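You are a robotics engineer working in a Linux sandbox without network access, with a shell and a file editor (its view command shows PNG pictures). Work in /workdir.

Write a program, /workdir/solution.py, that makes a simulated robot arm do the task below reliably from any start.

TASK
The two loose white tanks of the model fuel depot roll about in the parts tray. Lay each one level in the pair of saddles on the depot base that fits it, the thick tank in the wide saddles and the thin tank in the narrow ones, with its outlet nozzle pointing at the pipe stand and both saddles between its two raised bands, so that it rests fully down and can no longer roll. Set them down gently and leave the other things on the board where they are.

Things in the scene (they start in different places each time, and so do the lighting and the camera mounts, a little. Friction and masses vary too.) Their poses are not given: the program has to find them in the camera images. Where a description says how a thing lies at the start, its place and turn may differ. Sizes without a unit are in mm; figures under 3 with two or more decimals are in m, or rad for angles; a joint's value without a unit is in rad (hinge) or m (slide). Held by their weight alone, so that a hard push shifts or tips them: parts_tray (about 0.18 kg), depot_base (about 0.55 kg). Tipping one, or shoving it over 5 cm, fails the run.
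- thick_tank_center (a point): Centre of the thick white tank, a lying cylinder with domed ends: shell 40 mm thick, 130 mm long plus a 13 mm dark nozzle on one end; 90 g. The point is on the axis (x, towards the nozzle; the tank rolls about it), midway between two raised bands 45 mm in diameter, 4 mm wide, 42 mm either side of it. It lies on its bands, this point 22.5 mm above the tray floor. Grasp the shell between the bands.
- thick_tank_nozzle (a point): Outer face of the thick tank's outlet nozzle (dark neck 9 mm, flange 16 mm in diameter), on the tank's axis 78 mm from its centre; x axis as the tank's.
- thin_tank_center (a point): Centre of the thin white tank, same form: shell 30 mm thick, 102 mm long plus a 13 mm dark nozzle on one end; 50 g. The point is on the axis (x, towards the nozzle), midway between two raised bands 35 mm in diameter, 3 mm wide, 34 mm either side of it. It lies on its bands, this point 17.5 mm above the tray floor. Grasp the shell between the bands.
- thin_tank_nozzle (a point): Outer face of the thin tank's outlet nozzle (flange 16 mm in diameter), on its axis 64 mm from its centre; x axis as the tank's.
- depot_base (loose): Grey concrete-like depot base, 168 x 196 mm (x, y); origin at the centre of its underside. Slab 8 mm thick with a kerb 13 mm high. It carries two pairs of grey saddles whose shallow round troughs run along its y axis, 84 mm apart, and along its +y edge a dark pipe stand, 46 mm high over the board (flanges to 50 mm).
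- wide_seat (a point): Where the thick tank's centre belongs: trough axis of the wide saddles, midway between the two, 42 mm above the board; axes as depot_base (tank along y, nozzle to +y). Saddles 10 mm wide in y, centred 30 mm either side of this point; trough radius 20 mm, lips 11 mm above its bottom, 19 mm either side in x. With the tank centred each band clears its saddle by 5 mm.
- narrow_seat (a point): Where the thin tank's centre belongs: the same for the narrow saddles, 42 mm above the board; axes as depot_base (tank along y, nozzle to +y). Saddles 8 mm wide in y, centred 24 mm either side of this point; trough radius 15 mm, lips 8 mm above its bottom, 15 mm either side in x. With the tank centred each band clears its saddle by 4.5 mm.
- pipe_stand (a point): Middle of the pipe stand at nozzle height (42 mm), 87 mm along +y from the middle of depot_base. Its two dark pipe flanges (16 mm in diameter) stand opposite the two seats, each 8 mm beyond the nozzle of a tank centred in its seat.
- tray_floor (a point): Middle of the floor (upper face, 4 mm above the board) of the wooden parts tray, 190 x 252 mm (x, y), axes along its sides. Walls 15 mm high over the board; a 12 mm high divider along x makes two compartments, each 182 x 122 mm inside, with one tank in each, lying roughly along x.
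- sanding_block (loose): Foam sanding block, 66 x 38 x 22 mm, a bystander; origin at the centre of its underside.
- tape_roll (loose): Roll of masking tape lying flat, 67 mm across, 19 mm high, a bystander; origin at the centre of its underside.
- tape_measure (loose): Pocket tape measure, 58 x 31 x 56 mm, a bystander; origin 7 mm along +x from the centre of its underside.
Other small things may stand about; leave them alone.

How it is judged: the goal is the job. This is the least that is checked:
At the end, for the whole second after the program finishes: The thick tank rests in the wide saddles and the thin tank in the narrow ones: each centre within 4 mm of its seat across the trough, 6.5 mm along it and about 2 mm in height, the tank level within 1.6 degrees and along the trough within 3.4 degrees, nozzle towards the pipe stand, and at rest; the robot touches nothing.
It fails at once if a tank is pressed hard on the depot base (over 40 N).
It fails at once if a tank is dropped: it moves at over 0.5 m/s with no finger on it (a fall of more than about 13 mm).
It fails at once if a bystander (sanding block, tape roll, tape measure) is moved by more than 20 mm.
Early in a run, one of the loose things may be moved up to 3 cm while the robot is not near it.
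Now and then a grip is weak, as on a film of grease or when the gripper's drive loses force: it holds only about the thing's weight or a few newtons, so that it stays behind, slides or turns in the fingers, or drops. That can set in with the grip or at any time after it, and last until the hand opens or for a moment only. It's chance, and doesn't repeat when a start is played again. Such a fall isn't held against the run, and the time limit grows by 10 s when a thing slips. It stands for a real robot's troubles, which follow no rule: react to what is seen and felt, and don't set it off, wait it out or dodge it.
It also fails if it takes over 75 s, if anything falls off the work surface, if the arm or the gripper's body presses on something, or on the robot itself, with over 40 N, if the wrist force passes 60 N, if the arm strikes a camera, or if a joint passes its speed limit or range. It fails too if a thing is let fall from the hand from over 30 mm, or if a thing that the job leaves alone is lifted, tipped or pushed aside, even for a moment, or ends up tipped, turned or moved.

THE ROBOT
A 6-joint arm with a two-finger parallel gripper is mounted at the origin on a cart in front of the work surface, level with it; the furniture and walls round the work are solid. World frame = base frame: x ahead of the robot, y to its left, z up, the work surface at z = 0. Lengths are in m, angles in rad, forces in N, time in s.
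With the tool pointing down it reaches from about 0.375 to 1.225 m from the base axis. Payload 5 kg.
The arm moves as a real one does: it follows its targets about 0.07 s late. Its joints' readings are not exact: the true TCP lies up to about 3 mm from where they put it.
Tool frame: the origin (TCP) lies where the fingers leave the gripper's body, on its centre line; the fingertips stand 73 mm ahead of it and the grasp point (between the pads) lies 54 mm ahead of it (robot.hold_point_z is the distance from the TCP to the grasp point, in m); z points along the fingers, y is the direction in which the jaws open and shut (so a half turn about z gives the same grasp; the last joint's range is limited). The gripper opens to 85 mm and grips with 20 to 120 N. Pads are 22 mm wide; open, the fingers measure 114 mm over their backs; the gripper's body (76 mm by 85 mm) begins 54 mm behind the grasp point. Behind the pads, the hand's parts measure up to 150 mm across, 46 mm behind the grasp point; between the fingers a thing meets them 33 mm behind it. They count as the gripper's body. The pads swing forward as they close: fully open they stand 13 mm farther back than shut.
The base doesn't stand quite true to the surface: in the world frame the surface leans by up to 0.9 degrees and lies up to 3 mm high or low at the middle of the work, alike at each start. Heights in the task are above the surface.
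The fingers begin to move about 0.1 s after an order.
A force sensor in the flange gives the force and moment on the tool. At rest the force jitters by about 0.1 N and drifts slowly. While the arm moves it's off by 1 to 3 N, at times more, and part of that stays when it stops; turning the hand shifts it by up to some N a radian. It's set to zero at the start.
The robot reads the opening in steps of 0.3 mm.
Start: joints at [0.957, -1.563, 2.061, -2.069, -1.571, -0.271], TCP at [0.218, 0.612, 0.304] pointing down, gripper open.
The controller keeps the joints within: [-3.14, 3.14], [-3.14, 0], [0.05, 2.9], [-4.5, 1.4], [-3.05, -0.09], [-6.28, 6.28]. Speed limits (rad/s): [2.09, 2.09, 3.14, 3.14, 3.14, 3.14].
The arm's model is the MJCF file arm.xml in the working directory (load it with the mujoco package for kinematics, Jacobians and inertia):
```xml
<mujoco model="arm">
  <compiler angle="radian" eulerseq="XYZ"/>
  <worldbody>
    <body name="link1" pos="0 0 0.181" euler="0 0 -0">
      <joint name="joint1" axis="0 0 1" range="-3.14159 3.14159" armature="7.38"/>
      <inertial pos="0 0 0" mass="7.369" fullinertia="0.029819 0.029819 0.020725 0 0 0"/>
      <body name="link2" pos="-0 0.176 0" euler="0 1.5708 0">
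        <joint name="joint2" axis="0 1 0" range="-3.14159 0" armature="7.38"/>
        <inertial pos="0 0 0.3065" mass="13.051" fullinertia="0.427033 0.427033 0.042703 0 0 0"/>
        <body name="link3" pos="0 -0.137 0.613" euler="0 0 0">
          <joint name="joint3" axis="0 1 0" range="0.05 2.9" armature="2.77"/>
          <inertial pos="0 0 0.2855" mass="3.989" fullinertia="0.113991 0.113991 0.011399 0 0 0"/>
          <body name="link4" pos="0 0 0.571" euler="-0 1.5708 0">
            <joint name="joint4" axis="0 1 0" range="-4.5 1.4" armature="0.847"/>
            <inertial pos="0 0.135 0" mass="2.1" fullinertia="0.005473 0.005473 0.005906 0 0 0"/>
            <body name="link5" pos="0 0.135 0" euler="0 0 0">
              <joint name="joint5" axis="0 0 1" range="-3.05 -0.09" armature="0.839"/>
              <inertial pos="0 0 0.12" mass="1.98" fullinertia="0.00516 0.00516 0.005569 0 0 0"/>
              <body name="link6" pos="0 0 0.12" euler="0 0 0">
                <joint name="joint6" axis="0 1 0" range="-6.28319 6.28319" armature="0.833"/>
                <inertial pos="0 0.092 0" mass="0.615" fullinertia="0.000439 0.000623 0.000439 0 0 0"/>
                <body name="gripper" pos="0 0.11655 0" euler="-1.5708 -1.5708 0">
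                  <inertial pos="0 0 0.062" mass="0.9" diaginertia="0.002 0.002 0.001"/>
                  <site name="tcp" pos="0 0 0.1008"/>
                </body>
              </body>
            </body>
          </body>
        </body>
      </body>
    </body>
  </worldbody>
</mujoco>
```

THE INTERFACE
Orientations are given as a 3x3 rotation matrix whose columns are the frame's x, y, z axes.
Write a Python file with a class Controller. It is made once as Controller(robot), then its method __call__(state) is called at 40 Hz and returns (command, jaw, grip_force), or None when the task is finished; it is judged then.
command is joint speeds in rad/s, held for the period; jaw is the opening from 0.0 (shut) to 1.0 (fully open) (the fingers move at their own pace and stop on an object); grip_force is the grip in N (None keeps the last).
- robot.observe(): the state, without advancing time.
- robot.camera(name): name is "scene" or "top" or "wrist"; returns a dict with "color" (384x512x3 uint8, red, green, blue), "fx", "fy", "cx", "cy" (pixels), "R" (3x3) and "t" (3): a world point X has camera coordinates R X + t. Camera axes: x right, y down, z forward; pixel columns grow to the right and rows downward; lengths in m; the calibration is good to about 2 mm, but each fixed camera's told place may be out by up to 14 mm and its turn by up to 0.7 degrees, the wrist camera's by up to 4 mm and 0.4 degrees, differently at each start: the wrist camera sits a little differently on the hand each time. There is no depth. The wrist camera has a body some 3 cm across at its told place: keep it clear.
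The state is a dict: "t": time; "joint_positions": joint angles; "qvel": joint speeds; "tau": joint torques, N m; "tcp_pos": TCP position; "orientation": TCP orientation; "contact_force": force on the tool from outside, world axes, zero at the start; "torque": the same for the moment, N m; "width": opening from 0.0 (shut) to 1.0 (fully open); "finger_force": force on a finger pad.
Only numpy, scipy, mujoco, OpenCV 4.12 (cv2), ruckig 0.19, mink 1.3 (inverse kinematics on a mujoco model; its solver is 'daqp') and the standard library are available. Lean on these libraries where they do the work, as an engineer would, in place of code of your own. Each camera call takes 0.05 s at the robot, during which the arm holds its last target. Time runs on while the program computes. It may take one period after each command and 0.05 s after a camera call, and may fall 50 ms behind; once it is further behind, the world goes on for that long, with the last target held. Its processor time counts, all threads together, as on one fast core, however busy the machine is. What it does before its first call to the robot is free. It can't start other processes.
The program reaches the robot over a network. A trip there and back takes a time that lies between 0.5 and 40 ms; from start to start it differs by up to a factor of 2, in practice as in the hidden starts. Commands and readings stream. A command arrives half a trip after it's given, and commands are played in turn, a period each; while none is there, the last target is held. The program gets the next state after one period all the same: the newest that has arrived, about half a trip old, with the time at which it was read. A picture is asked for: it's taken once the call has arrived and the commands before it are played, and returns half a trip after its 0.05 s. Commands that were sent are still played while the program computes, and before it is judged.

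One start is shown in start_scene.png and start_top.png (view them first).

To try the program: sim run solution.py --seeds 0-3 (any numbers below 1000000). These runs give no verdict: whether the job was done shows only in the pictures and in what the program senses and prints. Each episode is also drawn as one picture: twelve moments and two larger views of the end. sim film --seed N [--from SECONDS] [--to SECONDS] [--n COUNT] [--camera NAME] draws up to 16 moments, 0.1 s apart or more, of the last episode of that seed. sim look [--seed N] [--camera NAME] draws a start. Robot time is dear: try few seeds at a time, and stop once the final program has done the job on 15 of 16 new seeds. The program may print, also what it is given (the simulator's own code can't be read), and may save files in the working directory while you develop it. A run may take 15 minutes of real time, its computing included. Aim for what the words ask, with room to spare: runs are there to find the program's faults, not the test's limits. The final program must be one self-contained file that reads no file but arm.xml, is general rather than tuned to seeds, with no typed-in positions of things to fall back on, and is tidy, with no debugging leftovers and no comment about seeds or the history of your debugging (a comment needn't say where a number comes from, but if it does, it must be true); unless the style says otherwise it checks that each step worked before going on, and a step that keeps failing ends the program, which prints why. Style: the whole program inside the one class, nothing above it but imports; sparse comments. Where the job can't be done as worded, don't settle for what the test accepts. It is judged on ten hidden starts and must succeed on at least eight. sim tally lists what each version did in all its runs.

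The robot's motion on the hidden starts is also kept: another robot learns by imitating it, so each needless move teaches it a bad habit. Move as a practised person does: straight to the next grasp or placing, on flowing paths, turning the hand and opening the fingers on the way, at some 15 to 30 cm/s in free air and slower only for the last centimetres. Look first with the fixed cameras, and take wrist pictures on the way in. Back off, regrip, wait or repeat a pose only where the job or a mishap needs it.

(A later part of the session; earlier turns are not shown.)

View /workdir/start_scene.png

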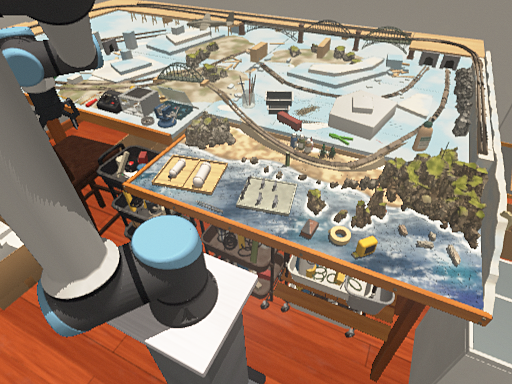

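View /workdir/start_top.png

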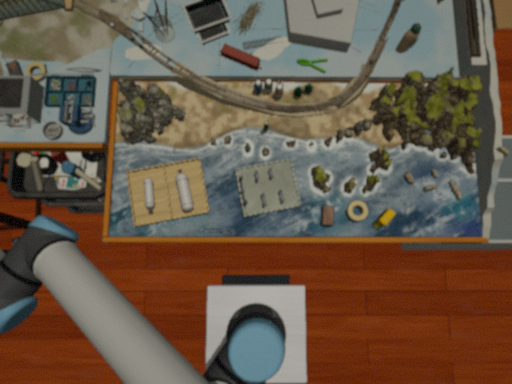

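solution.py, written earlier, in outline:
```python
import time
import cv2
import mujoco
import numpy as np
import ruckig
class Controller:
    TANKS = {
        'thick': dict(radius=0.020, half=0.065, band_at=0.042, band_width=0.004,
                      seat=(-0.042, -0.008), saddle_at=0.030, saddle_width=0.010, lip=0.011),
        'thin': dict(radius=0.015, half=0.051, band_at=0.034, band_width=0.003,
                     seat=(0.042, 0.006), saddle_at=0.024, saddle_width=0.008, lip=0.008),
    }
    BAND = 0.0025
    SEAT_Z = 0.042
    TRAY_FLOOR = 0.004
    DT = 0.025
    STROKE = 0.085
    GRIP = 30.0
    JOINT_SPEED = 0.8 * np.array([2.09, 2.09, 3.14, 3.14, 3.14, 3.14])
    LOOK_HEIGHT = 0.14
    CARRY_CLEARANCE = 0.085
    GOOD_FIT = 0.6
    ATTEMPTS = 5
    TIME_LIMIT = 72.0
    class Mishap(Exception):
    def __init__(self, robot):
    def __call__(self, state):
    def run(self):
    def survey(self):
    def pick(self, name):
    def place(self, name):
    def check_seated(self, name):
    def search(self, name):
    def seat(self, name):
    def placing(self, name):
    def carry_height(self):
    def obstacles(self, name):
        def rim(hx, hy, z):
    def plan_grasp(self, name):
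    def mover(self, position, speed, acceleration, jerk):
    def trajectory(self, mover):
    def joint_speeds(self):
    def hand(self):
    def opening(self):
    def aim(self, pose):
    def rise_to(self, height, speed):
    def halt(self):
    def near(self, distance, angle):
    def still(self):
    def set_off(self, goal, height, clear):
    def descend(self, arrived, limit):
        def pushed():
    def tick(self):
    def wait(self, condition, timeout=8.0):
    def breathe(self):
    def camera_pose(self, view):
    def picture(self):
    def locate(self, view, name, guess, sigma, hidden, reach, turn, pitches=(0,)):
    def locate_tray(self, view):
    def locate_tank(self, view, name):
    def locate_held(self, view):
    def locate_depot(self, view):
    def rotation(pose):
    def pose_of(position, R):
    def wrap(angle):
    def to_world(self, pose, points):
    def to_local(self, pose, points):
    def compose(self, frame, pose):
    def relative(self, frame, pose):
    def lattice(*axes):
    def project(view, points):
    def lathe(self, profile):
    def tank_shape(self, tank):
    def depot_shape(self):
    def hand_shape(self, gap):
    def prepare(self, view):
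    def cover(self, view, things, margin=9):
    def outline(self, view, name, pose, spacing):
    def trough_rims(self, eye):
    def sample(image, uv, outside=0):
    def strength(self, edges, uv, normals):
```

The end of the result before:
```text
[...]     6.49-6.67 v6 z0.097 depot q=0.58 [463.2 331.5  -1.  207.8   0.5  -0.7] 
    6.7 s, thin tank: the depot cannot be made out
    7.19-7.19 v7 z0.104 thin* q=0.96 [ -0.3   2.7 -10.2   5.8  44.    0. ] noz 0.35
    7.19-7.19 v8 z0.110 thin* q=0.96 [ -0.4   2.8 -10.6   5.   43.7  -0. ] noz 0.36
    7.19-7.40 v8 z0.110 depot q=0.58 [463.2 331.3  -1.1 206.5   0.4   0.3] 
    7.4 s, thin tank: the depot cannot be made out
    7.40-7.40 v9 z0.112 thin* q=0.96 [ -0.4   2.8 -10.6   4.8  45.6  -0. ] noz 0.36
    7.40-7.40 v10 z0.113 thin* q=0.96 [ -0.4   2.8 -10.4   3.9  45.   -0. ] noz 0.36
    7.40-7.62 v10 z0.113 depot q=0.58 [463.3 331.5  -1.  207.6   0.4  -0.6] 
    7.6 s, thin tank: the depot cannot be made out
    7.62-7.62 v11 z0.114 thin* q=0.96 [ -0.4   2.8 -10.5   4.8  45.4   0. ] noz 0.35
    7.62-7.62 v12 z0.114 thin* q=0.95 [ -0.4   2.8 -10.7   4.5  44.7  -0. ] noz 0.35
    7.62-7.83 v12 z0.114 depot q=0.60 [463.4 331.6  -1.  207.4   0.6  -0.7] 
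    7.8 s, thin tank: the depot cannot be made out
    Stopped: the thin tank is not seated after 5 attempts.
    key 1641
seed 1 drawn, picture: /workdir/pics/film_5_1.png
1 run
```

```bash
cd /workdir; cat > show.py <<'E'
import pickle,sys,cv2,numpy as np
from solution import Controller
np.set_printoptions(precision=4,suppress=True,linewidth=170)
class R:
    hold_point_z=.0539
    def observe(s): return dict(joint_positions=np.zeros(6),orientation=np.diag([1.,-1,-1]),tcp_pos=np.zeros(3),t=0)
C=Controller(R())
def load(k): return pickle.load(open(f'd/r_{k}.pkl','rb'))
if __name__=='__main__':
    d=load(sys.argv[1]); ids=list(map(int,sys.argv[2:])) or range(len(d['V'])); k=2 if len(ids)<=4 else 1; out=[]
    for i in ids:
        v=d['V'][i]; im=cv2.resize(v['color'][...,::-1],None,fx=k,fy=k,interpolation=cv2.INTER_CUBIC)
        for j,n,g,sg,hid,a,p,q in d['F']:
            if j!=i: continue
            P,N=C.outline(v,n,p,5); uv=C.project(v,C.to_world(p,P)); h=C.sample(hid,uv[:,None],1)[:,0]
            for u,hh in zip(uv,h): cv2.circle(im,tuple(np.round((u+.5)*k-.5).astype(int)),k-1,(255,255,0) if hh else (0,0,255),-1)
        cv2.putText(im,f"{i} t={v['time']:.1f}",(5,20),0,.6,(0,255,0),2); out.append(im)
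    w=2 if k==2 else 4
    while len(out)%w: out.append(out[0]*0)
    cv2.imwrite('m.png',np.vstack([np.hstack(out[i:i+w]) for i in range(0,len(out),w)]))
E
python show.py 1641 0 2 3 6; python -c "
from show import *
L=load(1641)['L']; print(L[(L[:,0]>2.9)][::2][:,[0,1,2,3,4,5,7,8,9,10,11,12,13]].round(4))"
```

View /workdir/m.png

```text
[[ 2.9083  0.4629  0.1622 ...  0.0695  0.      0.058 ]
 [ 3.0167  0.4704  0.1528 ...  0.0581  0.      0.058 ]
 [ 3.0667  0.4723  0.151  ...  0.0581  0.      0.058 ]
 ...
 [ 7.625   0.5055  0.3471 ...  0.0286 33.9814  0.    ]
 [ 7.775   0.5056  0.3471 ...  0.0286 33.9901  0.    ]
 [ 7.825   0.5056  0.3471 ...  0.0286 33.9901  0.    ]]
```

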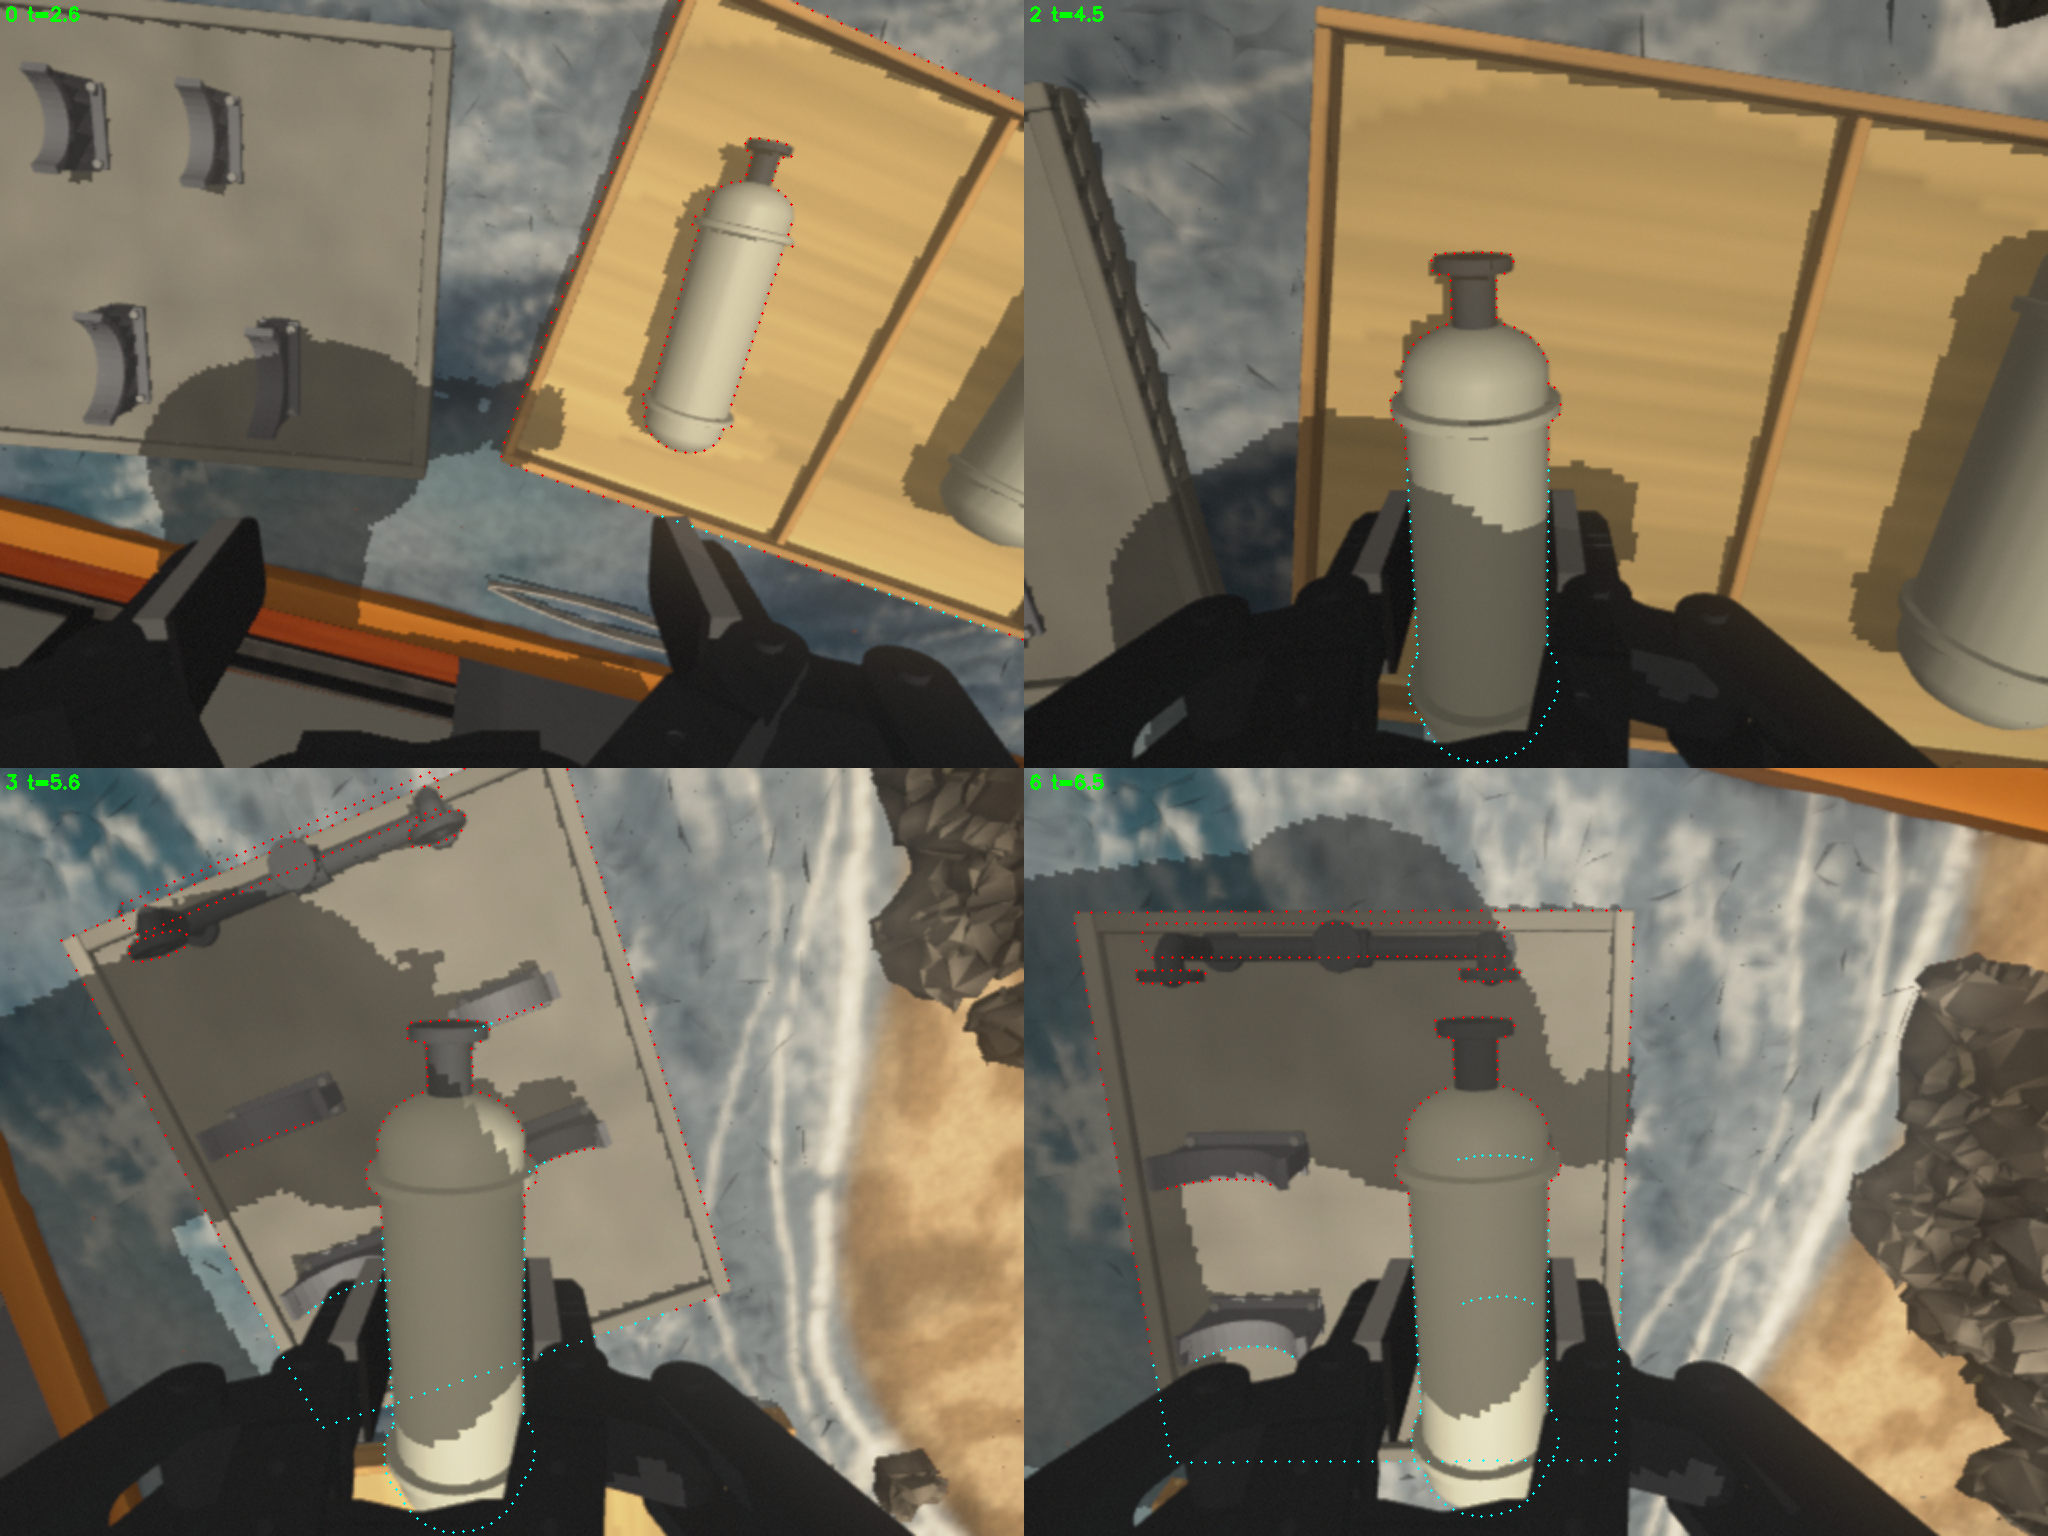

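```bash
cd /workdir; sed -i 's/linewidth=170/linewidth=170,threshold=100000/' show.py; cat > t4.py <<'E'
from show import *
import glob
d=load(1641);L=d['L']; print(L[(L[:,0]>2.9)][::3][:,[0,1,2,3,4,5,7,8,9,10,11,12,13]].round(4))
C.shapes['slab']=C.shapes['depot'][:1]
views=[(d['V'][i],p,h) for i,n,g,s,h,a,p,q in d['F'] if n=='depot' and i in(3,5,6)]
for f in sorted(glob.glob('d/p1*')):
    e=pickle.load(open(f,'rb'))
    de=np.array([.4804,.3064,.002,-.1095,0,0]) if '028' in f else np.array([.4638,.3328,-.001,.203,0,0])
    for i in (6,7,9):
        v=e['pics'][i][0]; h=np.zeros((384,512),np.uint8); h[250:]=1; views.append((v,de,h))
ys=np.arange(.080,.094,.00025); zs=np.arange(.012,.046,.001); tot={r:0 for r in (.003,.0035,.004,.0045,.005)}
for v,p,h in views:
    C.prepare(v); p,q=C.fit(v,'slab',p,[.02,.02,.001,.2,.004,.004],h); eye=C.to_local(p,-v['R'].T@v['t']); print(q,eye)
    for r in tot:
        yz=C.lattice(ys,zs); dd=yz-eye[1:]; dd/=np.linalg.norm(dd,axis=1)[:,None]; nn=dd[:,::-1]*[1,-1]
        for sg in (-1,1):
            P=np.array([np.c_[np.full(len(yz),x),yz+sg*r*nn] for x in np.r_[-.025:-.01:6j,.01:.025:6j]])
            uv=C.project(v,C.to_world(p,P)); t=uv[-1,0]-uv[0,0]; t/=np.linalg.norm(t)
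            tot[r]=tot[r]+np.minimum(C.strength(C.prepare(v)['edges'],uv,np.tile(t[::-1]*[1,-1],(12,1))),.02).mean(0)
for r,s in tot.items(): print(r,s.max(),yz[s.argmax()])
for i,n,g,s,h,a,p,q in d['F']:
    if n=='thin' and i in (2,3,5,6,8):
        v=C.prepare(d['V'][i])
        for gap,m in ((.03,9),(.05,2)):
            h=C.cover(v,[(C.hand_shape(gap),v['hand'])],m)
            p2,q=C.fit(v,n,p,[.01,.01,.01,.03,.2,1e-4],h); print(i,gap,C.relative(v['hand'],p2)*1000,q)
E
python t4.py
```

```text
[[ 2.9083  0.4629  0.1622  0.1276  0.1454 -0.0008  0.1172 -3.9035 -1.1526  0.1932  0.0695  0.      0.058 ]
 [ 3.0417  0.4711  0.152   0.1163  0.1158  0.0006  0.1082 -4.8512  0.7817  1.7331  0.0581  0.      0.058 ]
 [ 3.1167  0.4747  0.1489  0.1095  0.1006 -0.0006  0.0992 -2.1706 -0.7129  0.8763  0.0581  0.      0.058 ]
 [ 3.1917  0.4761  0.1473  0.1005  0.0916 -0.0004  0.0902 -3.105  -0.7036 -0.7165  0.0581  0.      0.058 ]
 [ 3.2667  0.4758  0.147   0.0913  0.089   0.      0.0812 -4.2768  0.1195 -0.0821  0.0581  0.      0.058 ]
 [ 3.3417  0.4756  0.147   0.0823  0.0884  0.      0.0722 -4.7426  0.0962 -0.6146  0.0581  0.      0.058 ]
 [ 3.4167  0.4757  0.147   0.0734  0.0886 -0.0002  0.0632 -2.9192  0.6689  0.7759  0.0581  0.      0.058 ]
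 [ 3.4917  0.4757  0.147   0.0644  0.0886 -0.0001  0.0542 -3.6564 -0.3595 -1.3034  0.0581  0.      0.058 ]
 [ 3.5667  0.4757  0.147   0.0554  0.0885 -0.      0.0452 -4.6713 -0.2879 -0.751   0.0581  0.      0.058 ]
 [ 3.6417  0.4756  0.147   0.0463  0.0885 -0.      0.0365 -3.1327 -0.2561 -1.0996  0.0581  0.      0.058 ]
 [ 3.7167  0.4756  0.147   0.0377  0.0885  0.      0.0306 -3.8322  0.1908 -0.5369  0.0581  0.      0.058 ]
 [ 3.7917  0.4754  0.147   0.0313  0.0885  0.0006  0.0289 -3.6079  0.445  -1.0364  0.0581  0.      0.    ]
 [ 3.8667  0.4754  0.147   0.0289  0.0884  0.0008  0.0288 -4.2564  0.2416 -0.7283  0.0581  0.      0.    ]
 [ 3.9417  0.4755  0.147   0.0287  0.0885  0.0004  0.0288 -3.9031  0.1113  0.2296  0.0521  0.      0.    ]
 [ 4.0167  0.4756  0.147   0.0287  0.0886  0.0002  0.0288 -4.237   0.1616  0.3979  0.0413  0.      0.    ]
 [ 4.0917  0.4756  0.147   0.0288  0.0885  0.      0.0288 -4.2076  0.6917 -0.1702  0.0298  1.2128  0.    ]
 [ 4.1667  0.4757  0.147   0.0289  0.0885 -0.0002  0.0294 -4.8362  0.1697  1.685   0.0289 30.5687  0.    ]
 [ 4.2417  0.4755  0.147   0.0294  0.0886  0.0002  0.0332 -3.8933  0.2988 -1.3104  0.0289 30.3948  0.    ]
 [ 4.3167  0.4753  0.147   0.0326  0.0885  0.0009  0.0421 -3.5049 -0.0824 -2.1031  0.0289 30.3924  0.    ]
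 [ 4.3917  0.4752  0.147   0.0407  0.0885  0.0012  0.0554 -4.1064 -0.3512 -1.0968  0.0289 30.3914  0.    ]
 [ 4.4667  0.4753  0.147   0.0533  0.0885  0.0011  0.0703 -4.0827  0.2271 -1.7312  0.0289 30.3918  0.    ]
 [ 4.5917  0.4756  0.1471  0.0697  0.0889 -0.      0.0852 -4.534  -0.745  -2.8028  0.0289 30.3883  0.    ]
 [ 4.6667  0.4756  0.1477  0.083   0.0935 -0.0025  0.0981 -3.0041 -1.0088 -1.5152  0.0289 30.3894  0.    ]
 [ 4.7417  0.4764  0.1508  0.0963  0.1135 -0.0119  0.1063 -2.6389 -1.0038  0.6578  0.0289 30.3799  0.    ]
 [ 4.8167  0.4769  0.1575  0.1054  0.1568 -0.0227  0.1096 -3.9091 -1.4621  0.3126  0.0289 30.3708  0.    ]
 [ 4.8917  0.4772  0.168   0.1094  0.2253 -0.03    0.1099 -3.6034 -1.5544 -0.172   0.0289 30.3684  0.    ]
 [ 4.9667  0.4774  0.1817  0.1101  0.3189 -0.0312  0.1099 -3.7498 -2.6936  0.0815  0.0289 30.3671  0.    ]
 [ 5.0417  0.4778  0.1968  0.11    0.4358 -0.0312  0.1099 -3.8464  0.0178 -0.4637  0.0289 30.3657  0.    ]
 [ 5.1167  0.4781  0.2122  0.1099  0.5666 -0.031   0.1099 -2.1919 -0.8557 -0.5516  0.0289 30.3649  0.    ]
 [ 5.1917  0.4784  0.2274  0.1099  0.7006 -0.031   0.1099 -1.2845 -1.159   0.7367  0.0289 30.3647  0.    ]
 [ 5.2667  0.4788  0.2427  0.1099  0.8354 -0.0309  0.1099 -0.7752 -0.2651 -2.0108  0.0289 30.3649  0.    ]
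 [ 5.3417  0.4792  0.2581  0.1099  0.9704 -0.0309  0.1099 -1.626  -1.677  -0.7323  0.0289 30.3648  0.    ]
 [ 5.4167  0.4796  0.2734  0.1099  1.1053 -0.031   0.1099 -0.1494 -0.7687 -2.3131  0.0289 30.3642  0.    ]
 [ 5.4917  0.48    0.2887  0.1099  1.2403 -0.031   0.1099  0.6609  0.1808 -0.7149  0.0289 30.3641  0.    ]
 [ 5.5667  0.4804  0.3041  0.1099  1.374  -0.031   0.1099  3.4449  1.1591  0.4263  0.0289 30.3639  0.    ]
 [ 5.6917  0.4809  0.3225  0.11    1.5208 -0.0311  0.1099  0.6026 -2.3814 -1.3095  0.0289 30.3633  0.    ]
 [ 5.7667  0.481   0.3342  0.1098  1.6039 -0.0309  0.1099  0.8129  1.6489 -1.0874  0.0289 30.3637  0.    ]
 [ 5.9417  0.4814  0.3476  0.1098  1.6897 -0.031   0.1098  0.6648 -0.0633 -1.1101  0.0289 30.3633  0.    ]
 [ 6.0167  0.4818  0.3551  0.1098  1.7364 -0.0332  0.1098  1.7432  3.3198 -1.02    0.0295 10.9318  0.    ]
 [ 6.0917  0.4823  0.3599  0.1098  1.7652 -0.0357  0.1098  1.3843  3.1461 -0.5633  0.0295  4.0733  0.    ]
 [ 6.1667  0.4838  0.3607  0.1097  1.7748 -0.0347  0.1097  0.2635  2.2035 -0.7131  0.0286 33.9672  0.    ]
 [ 6.2417  0.488   0.3583  0.1097  1.776  -0.034   0.1092  0.4676  3.0983  0.1202  0.0286 33.9679  0.    ]
 [ 6.3167  0.4943  0.354   0.1092  1.7756 -0.0338  0.1054  0.7638  2.2713 -0.3271  0.0286 33.9702  0.    ]
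 [ 6.3917  0.5005  0.35    0.106   1.7749 -0.0339  0.0984  1.1967  2.2079  0.924   0.0286 33.9727  0.    ]
 [ 6.4667  0.5045  0.3479  0.0996  1.7742 -0.0339  0.0909  2.5192  1.1628 -0.9778  0.0286 33.9726  0.    ]
 [ 6.5917  0.5054  0.3474  0.0903  1.7736 -0.0338  0.0834  1.5362  1.9142  0.9085  0.0286 33.9732  0.    ]
 [ 6.6667  0.5057  0.3476  0.0844  1.7737 -0.0339  0.076   0.9474  1.5474  0.8666  0.0286 33.973   0.    ]
 [ 6.7417  0.5056  0.3475  0.0771  1.7736 -0.0339  0.0708  1.5265  0.9835 -0.0448  0.0286 33.9726  0.    ]
 [ 6.8167  0.5053  0.3475  0.0715  1.7737 -0.0338  0.0702  1.5718  2.6282 -2.7182  0.0286 33.9718  0.    ]
 [ 6.8917  0.5052  0.3474  0.07    1.7737 -0.0337  0.0747  1.4717  1.9182 -2.0902  0.0286 33.9718  0.    ]
 [ 6.9667  0.5051  0.3474  0.0737  1.7737 -0.0337  0.0839  1.2964  2.3277 -1.4227  0.0286 33.9718  0.    ]
 [ 7.0417  0.5052  0.3474  0.0822  1.7735 -0.0337  0.0953  2.0289  2.2756 -2.2091  0.0286 33.9722  0.    ]
 [ 7.1167  0.5054  0.3475  0.0935  1.7737 -0.0338  0.1057  0.4658  3.3383  0.1343  0.0286 33.9728  0.    ]
 [ 7.1917  0.5056  0.3476  0.1042  1.7738 -0.0339  0.1118  1.2125  2.0192 -0.0406  0.0286 33.9735  0.    ]
 [ 7.375   0.5055  0.3475  0.1116  1.7736 -0.034   0.1135  0.9709  1.5386 -0.8128  0.0286 33.9751  0.    ]
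 [ 7.55    0.5055  0.3472  0.1136  1.7732 -0.0374  0.1135  0.7469  2.1472 -0.9524  0.0286 33.9756  0.    ]
 [ 7.625   0.5055  0.3471  0.1136  1.7737 -0.0419  0.1138  1.3117  2.1561 -1.3216  0.0286 33.9814  0.    ]
 [ 7.8     0.5056  0.3471  0.1137  1.7739 -0.0448  0.1137  1.569   1.8762 -0.269   0.0286 33.9901  0.    ]]
0.9809523809523809 [0.0467 0.0393 0.2367]
1.0 [0.0377 0.0777 0.2367]
1.0 [0.053  0.0805 0.224 ]
0.9910714285714286 [0.0347 0.0407 0.2736]
0.98 [0.0003 0.0909 0.2917]
1.0 [0.0433 0.0912 0.2119]
1.0 [0.0106 0.0604 0.276 ]
1.0 [-0.0191  0.1123  0.2946]
1.0 [0.0235 0.1127 0.2142]
0.003 0.33274427 [0.0873 0.021 ]
0.0035 0.34623444 [0.087 0.021]
0.004 0.31857866 [0.0873 0.02  ]
0.0045 0.2832964 [0.088 0.015]
0.005 0.2349676 [0.088 0.013]
2 0.03 [-0.5943  2.8555 -6.2273  4.0963 37.5052 -0.0048] 0.9864864864864865
2 0.05 [-0.6762  2.9792 -7.1027  1.4609 24.0584 -0.0017] 0.9512195121951219
3 0.03 [-0.562   2.8646 -6.0372  4.761  37.2997  0.0407] 0.958904109589041
3 0.05 [-0.6795  3.0166 -7.2069  2.4482 21.9309 -0.031 ] 0.943089430894309
5 0.03 [-0.5627  2.844  -6.3886  5.1177 32.6076 -0.0479] 0.958904109589041
5 0.05 [-0.6201  3.0079 -7.1178  2.1558 22.1149 -0.1403] 0.9354838709677419
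6 0.03 [ -0.3766   2.8114 -10.5562   4.3669  44.2879  -0.0223] 0.9452054794520548
6 0.05 [ -0.5841   3.1282 -12.194   -0.2964  25.2798  -0.1803] 0.9112903225806451
8 0.03 [ -0.3917   2.7945 -10.6097   4.9252  43.1691  -0.0292] 0.958904109589041
8 0.05 [ -0.5691   3.1493 -12.1861  -0.6673  25.8     -0.2192] 0.8870967741935484
```

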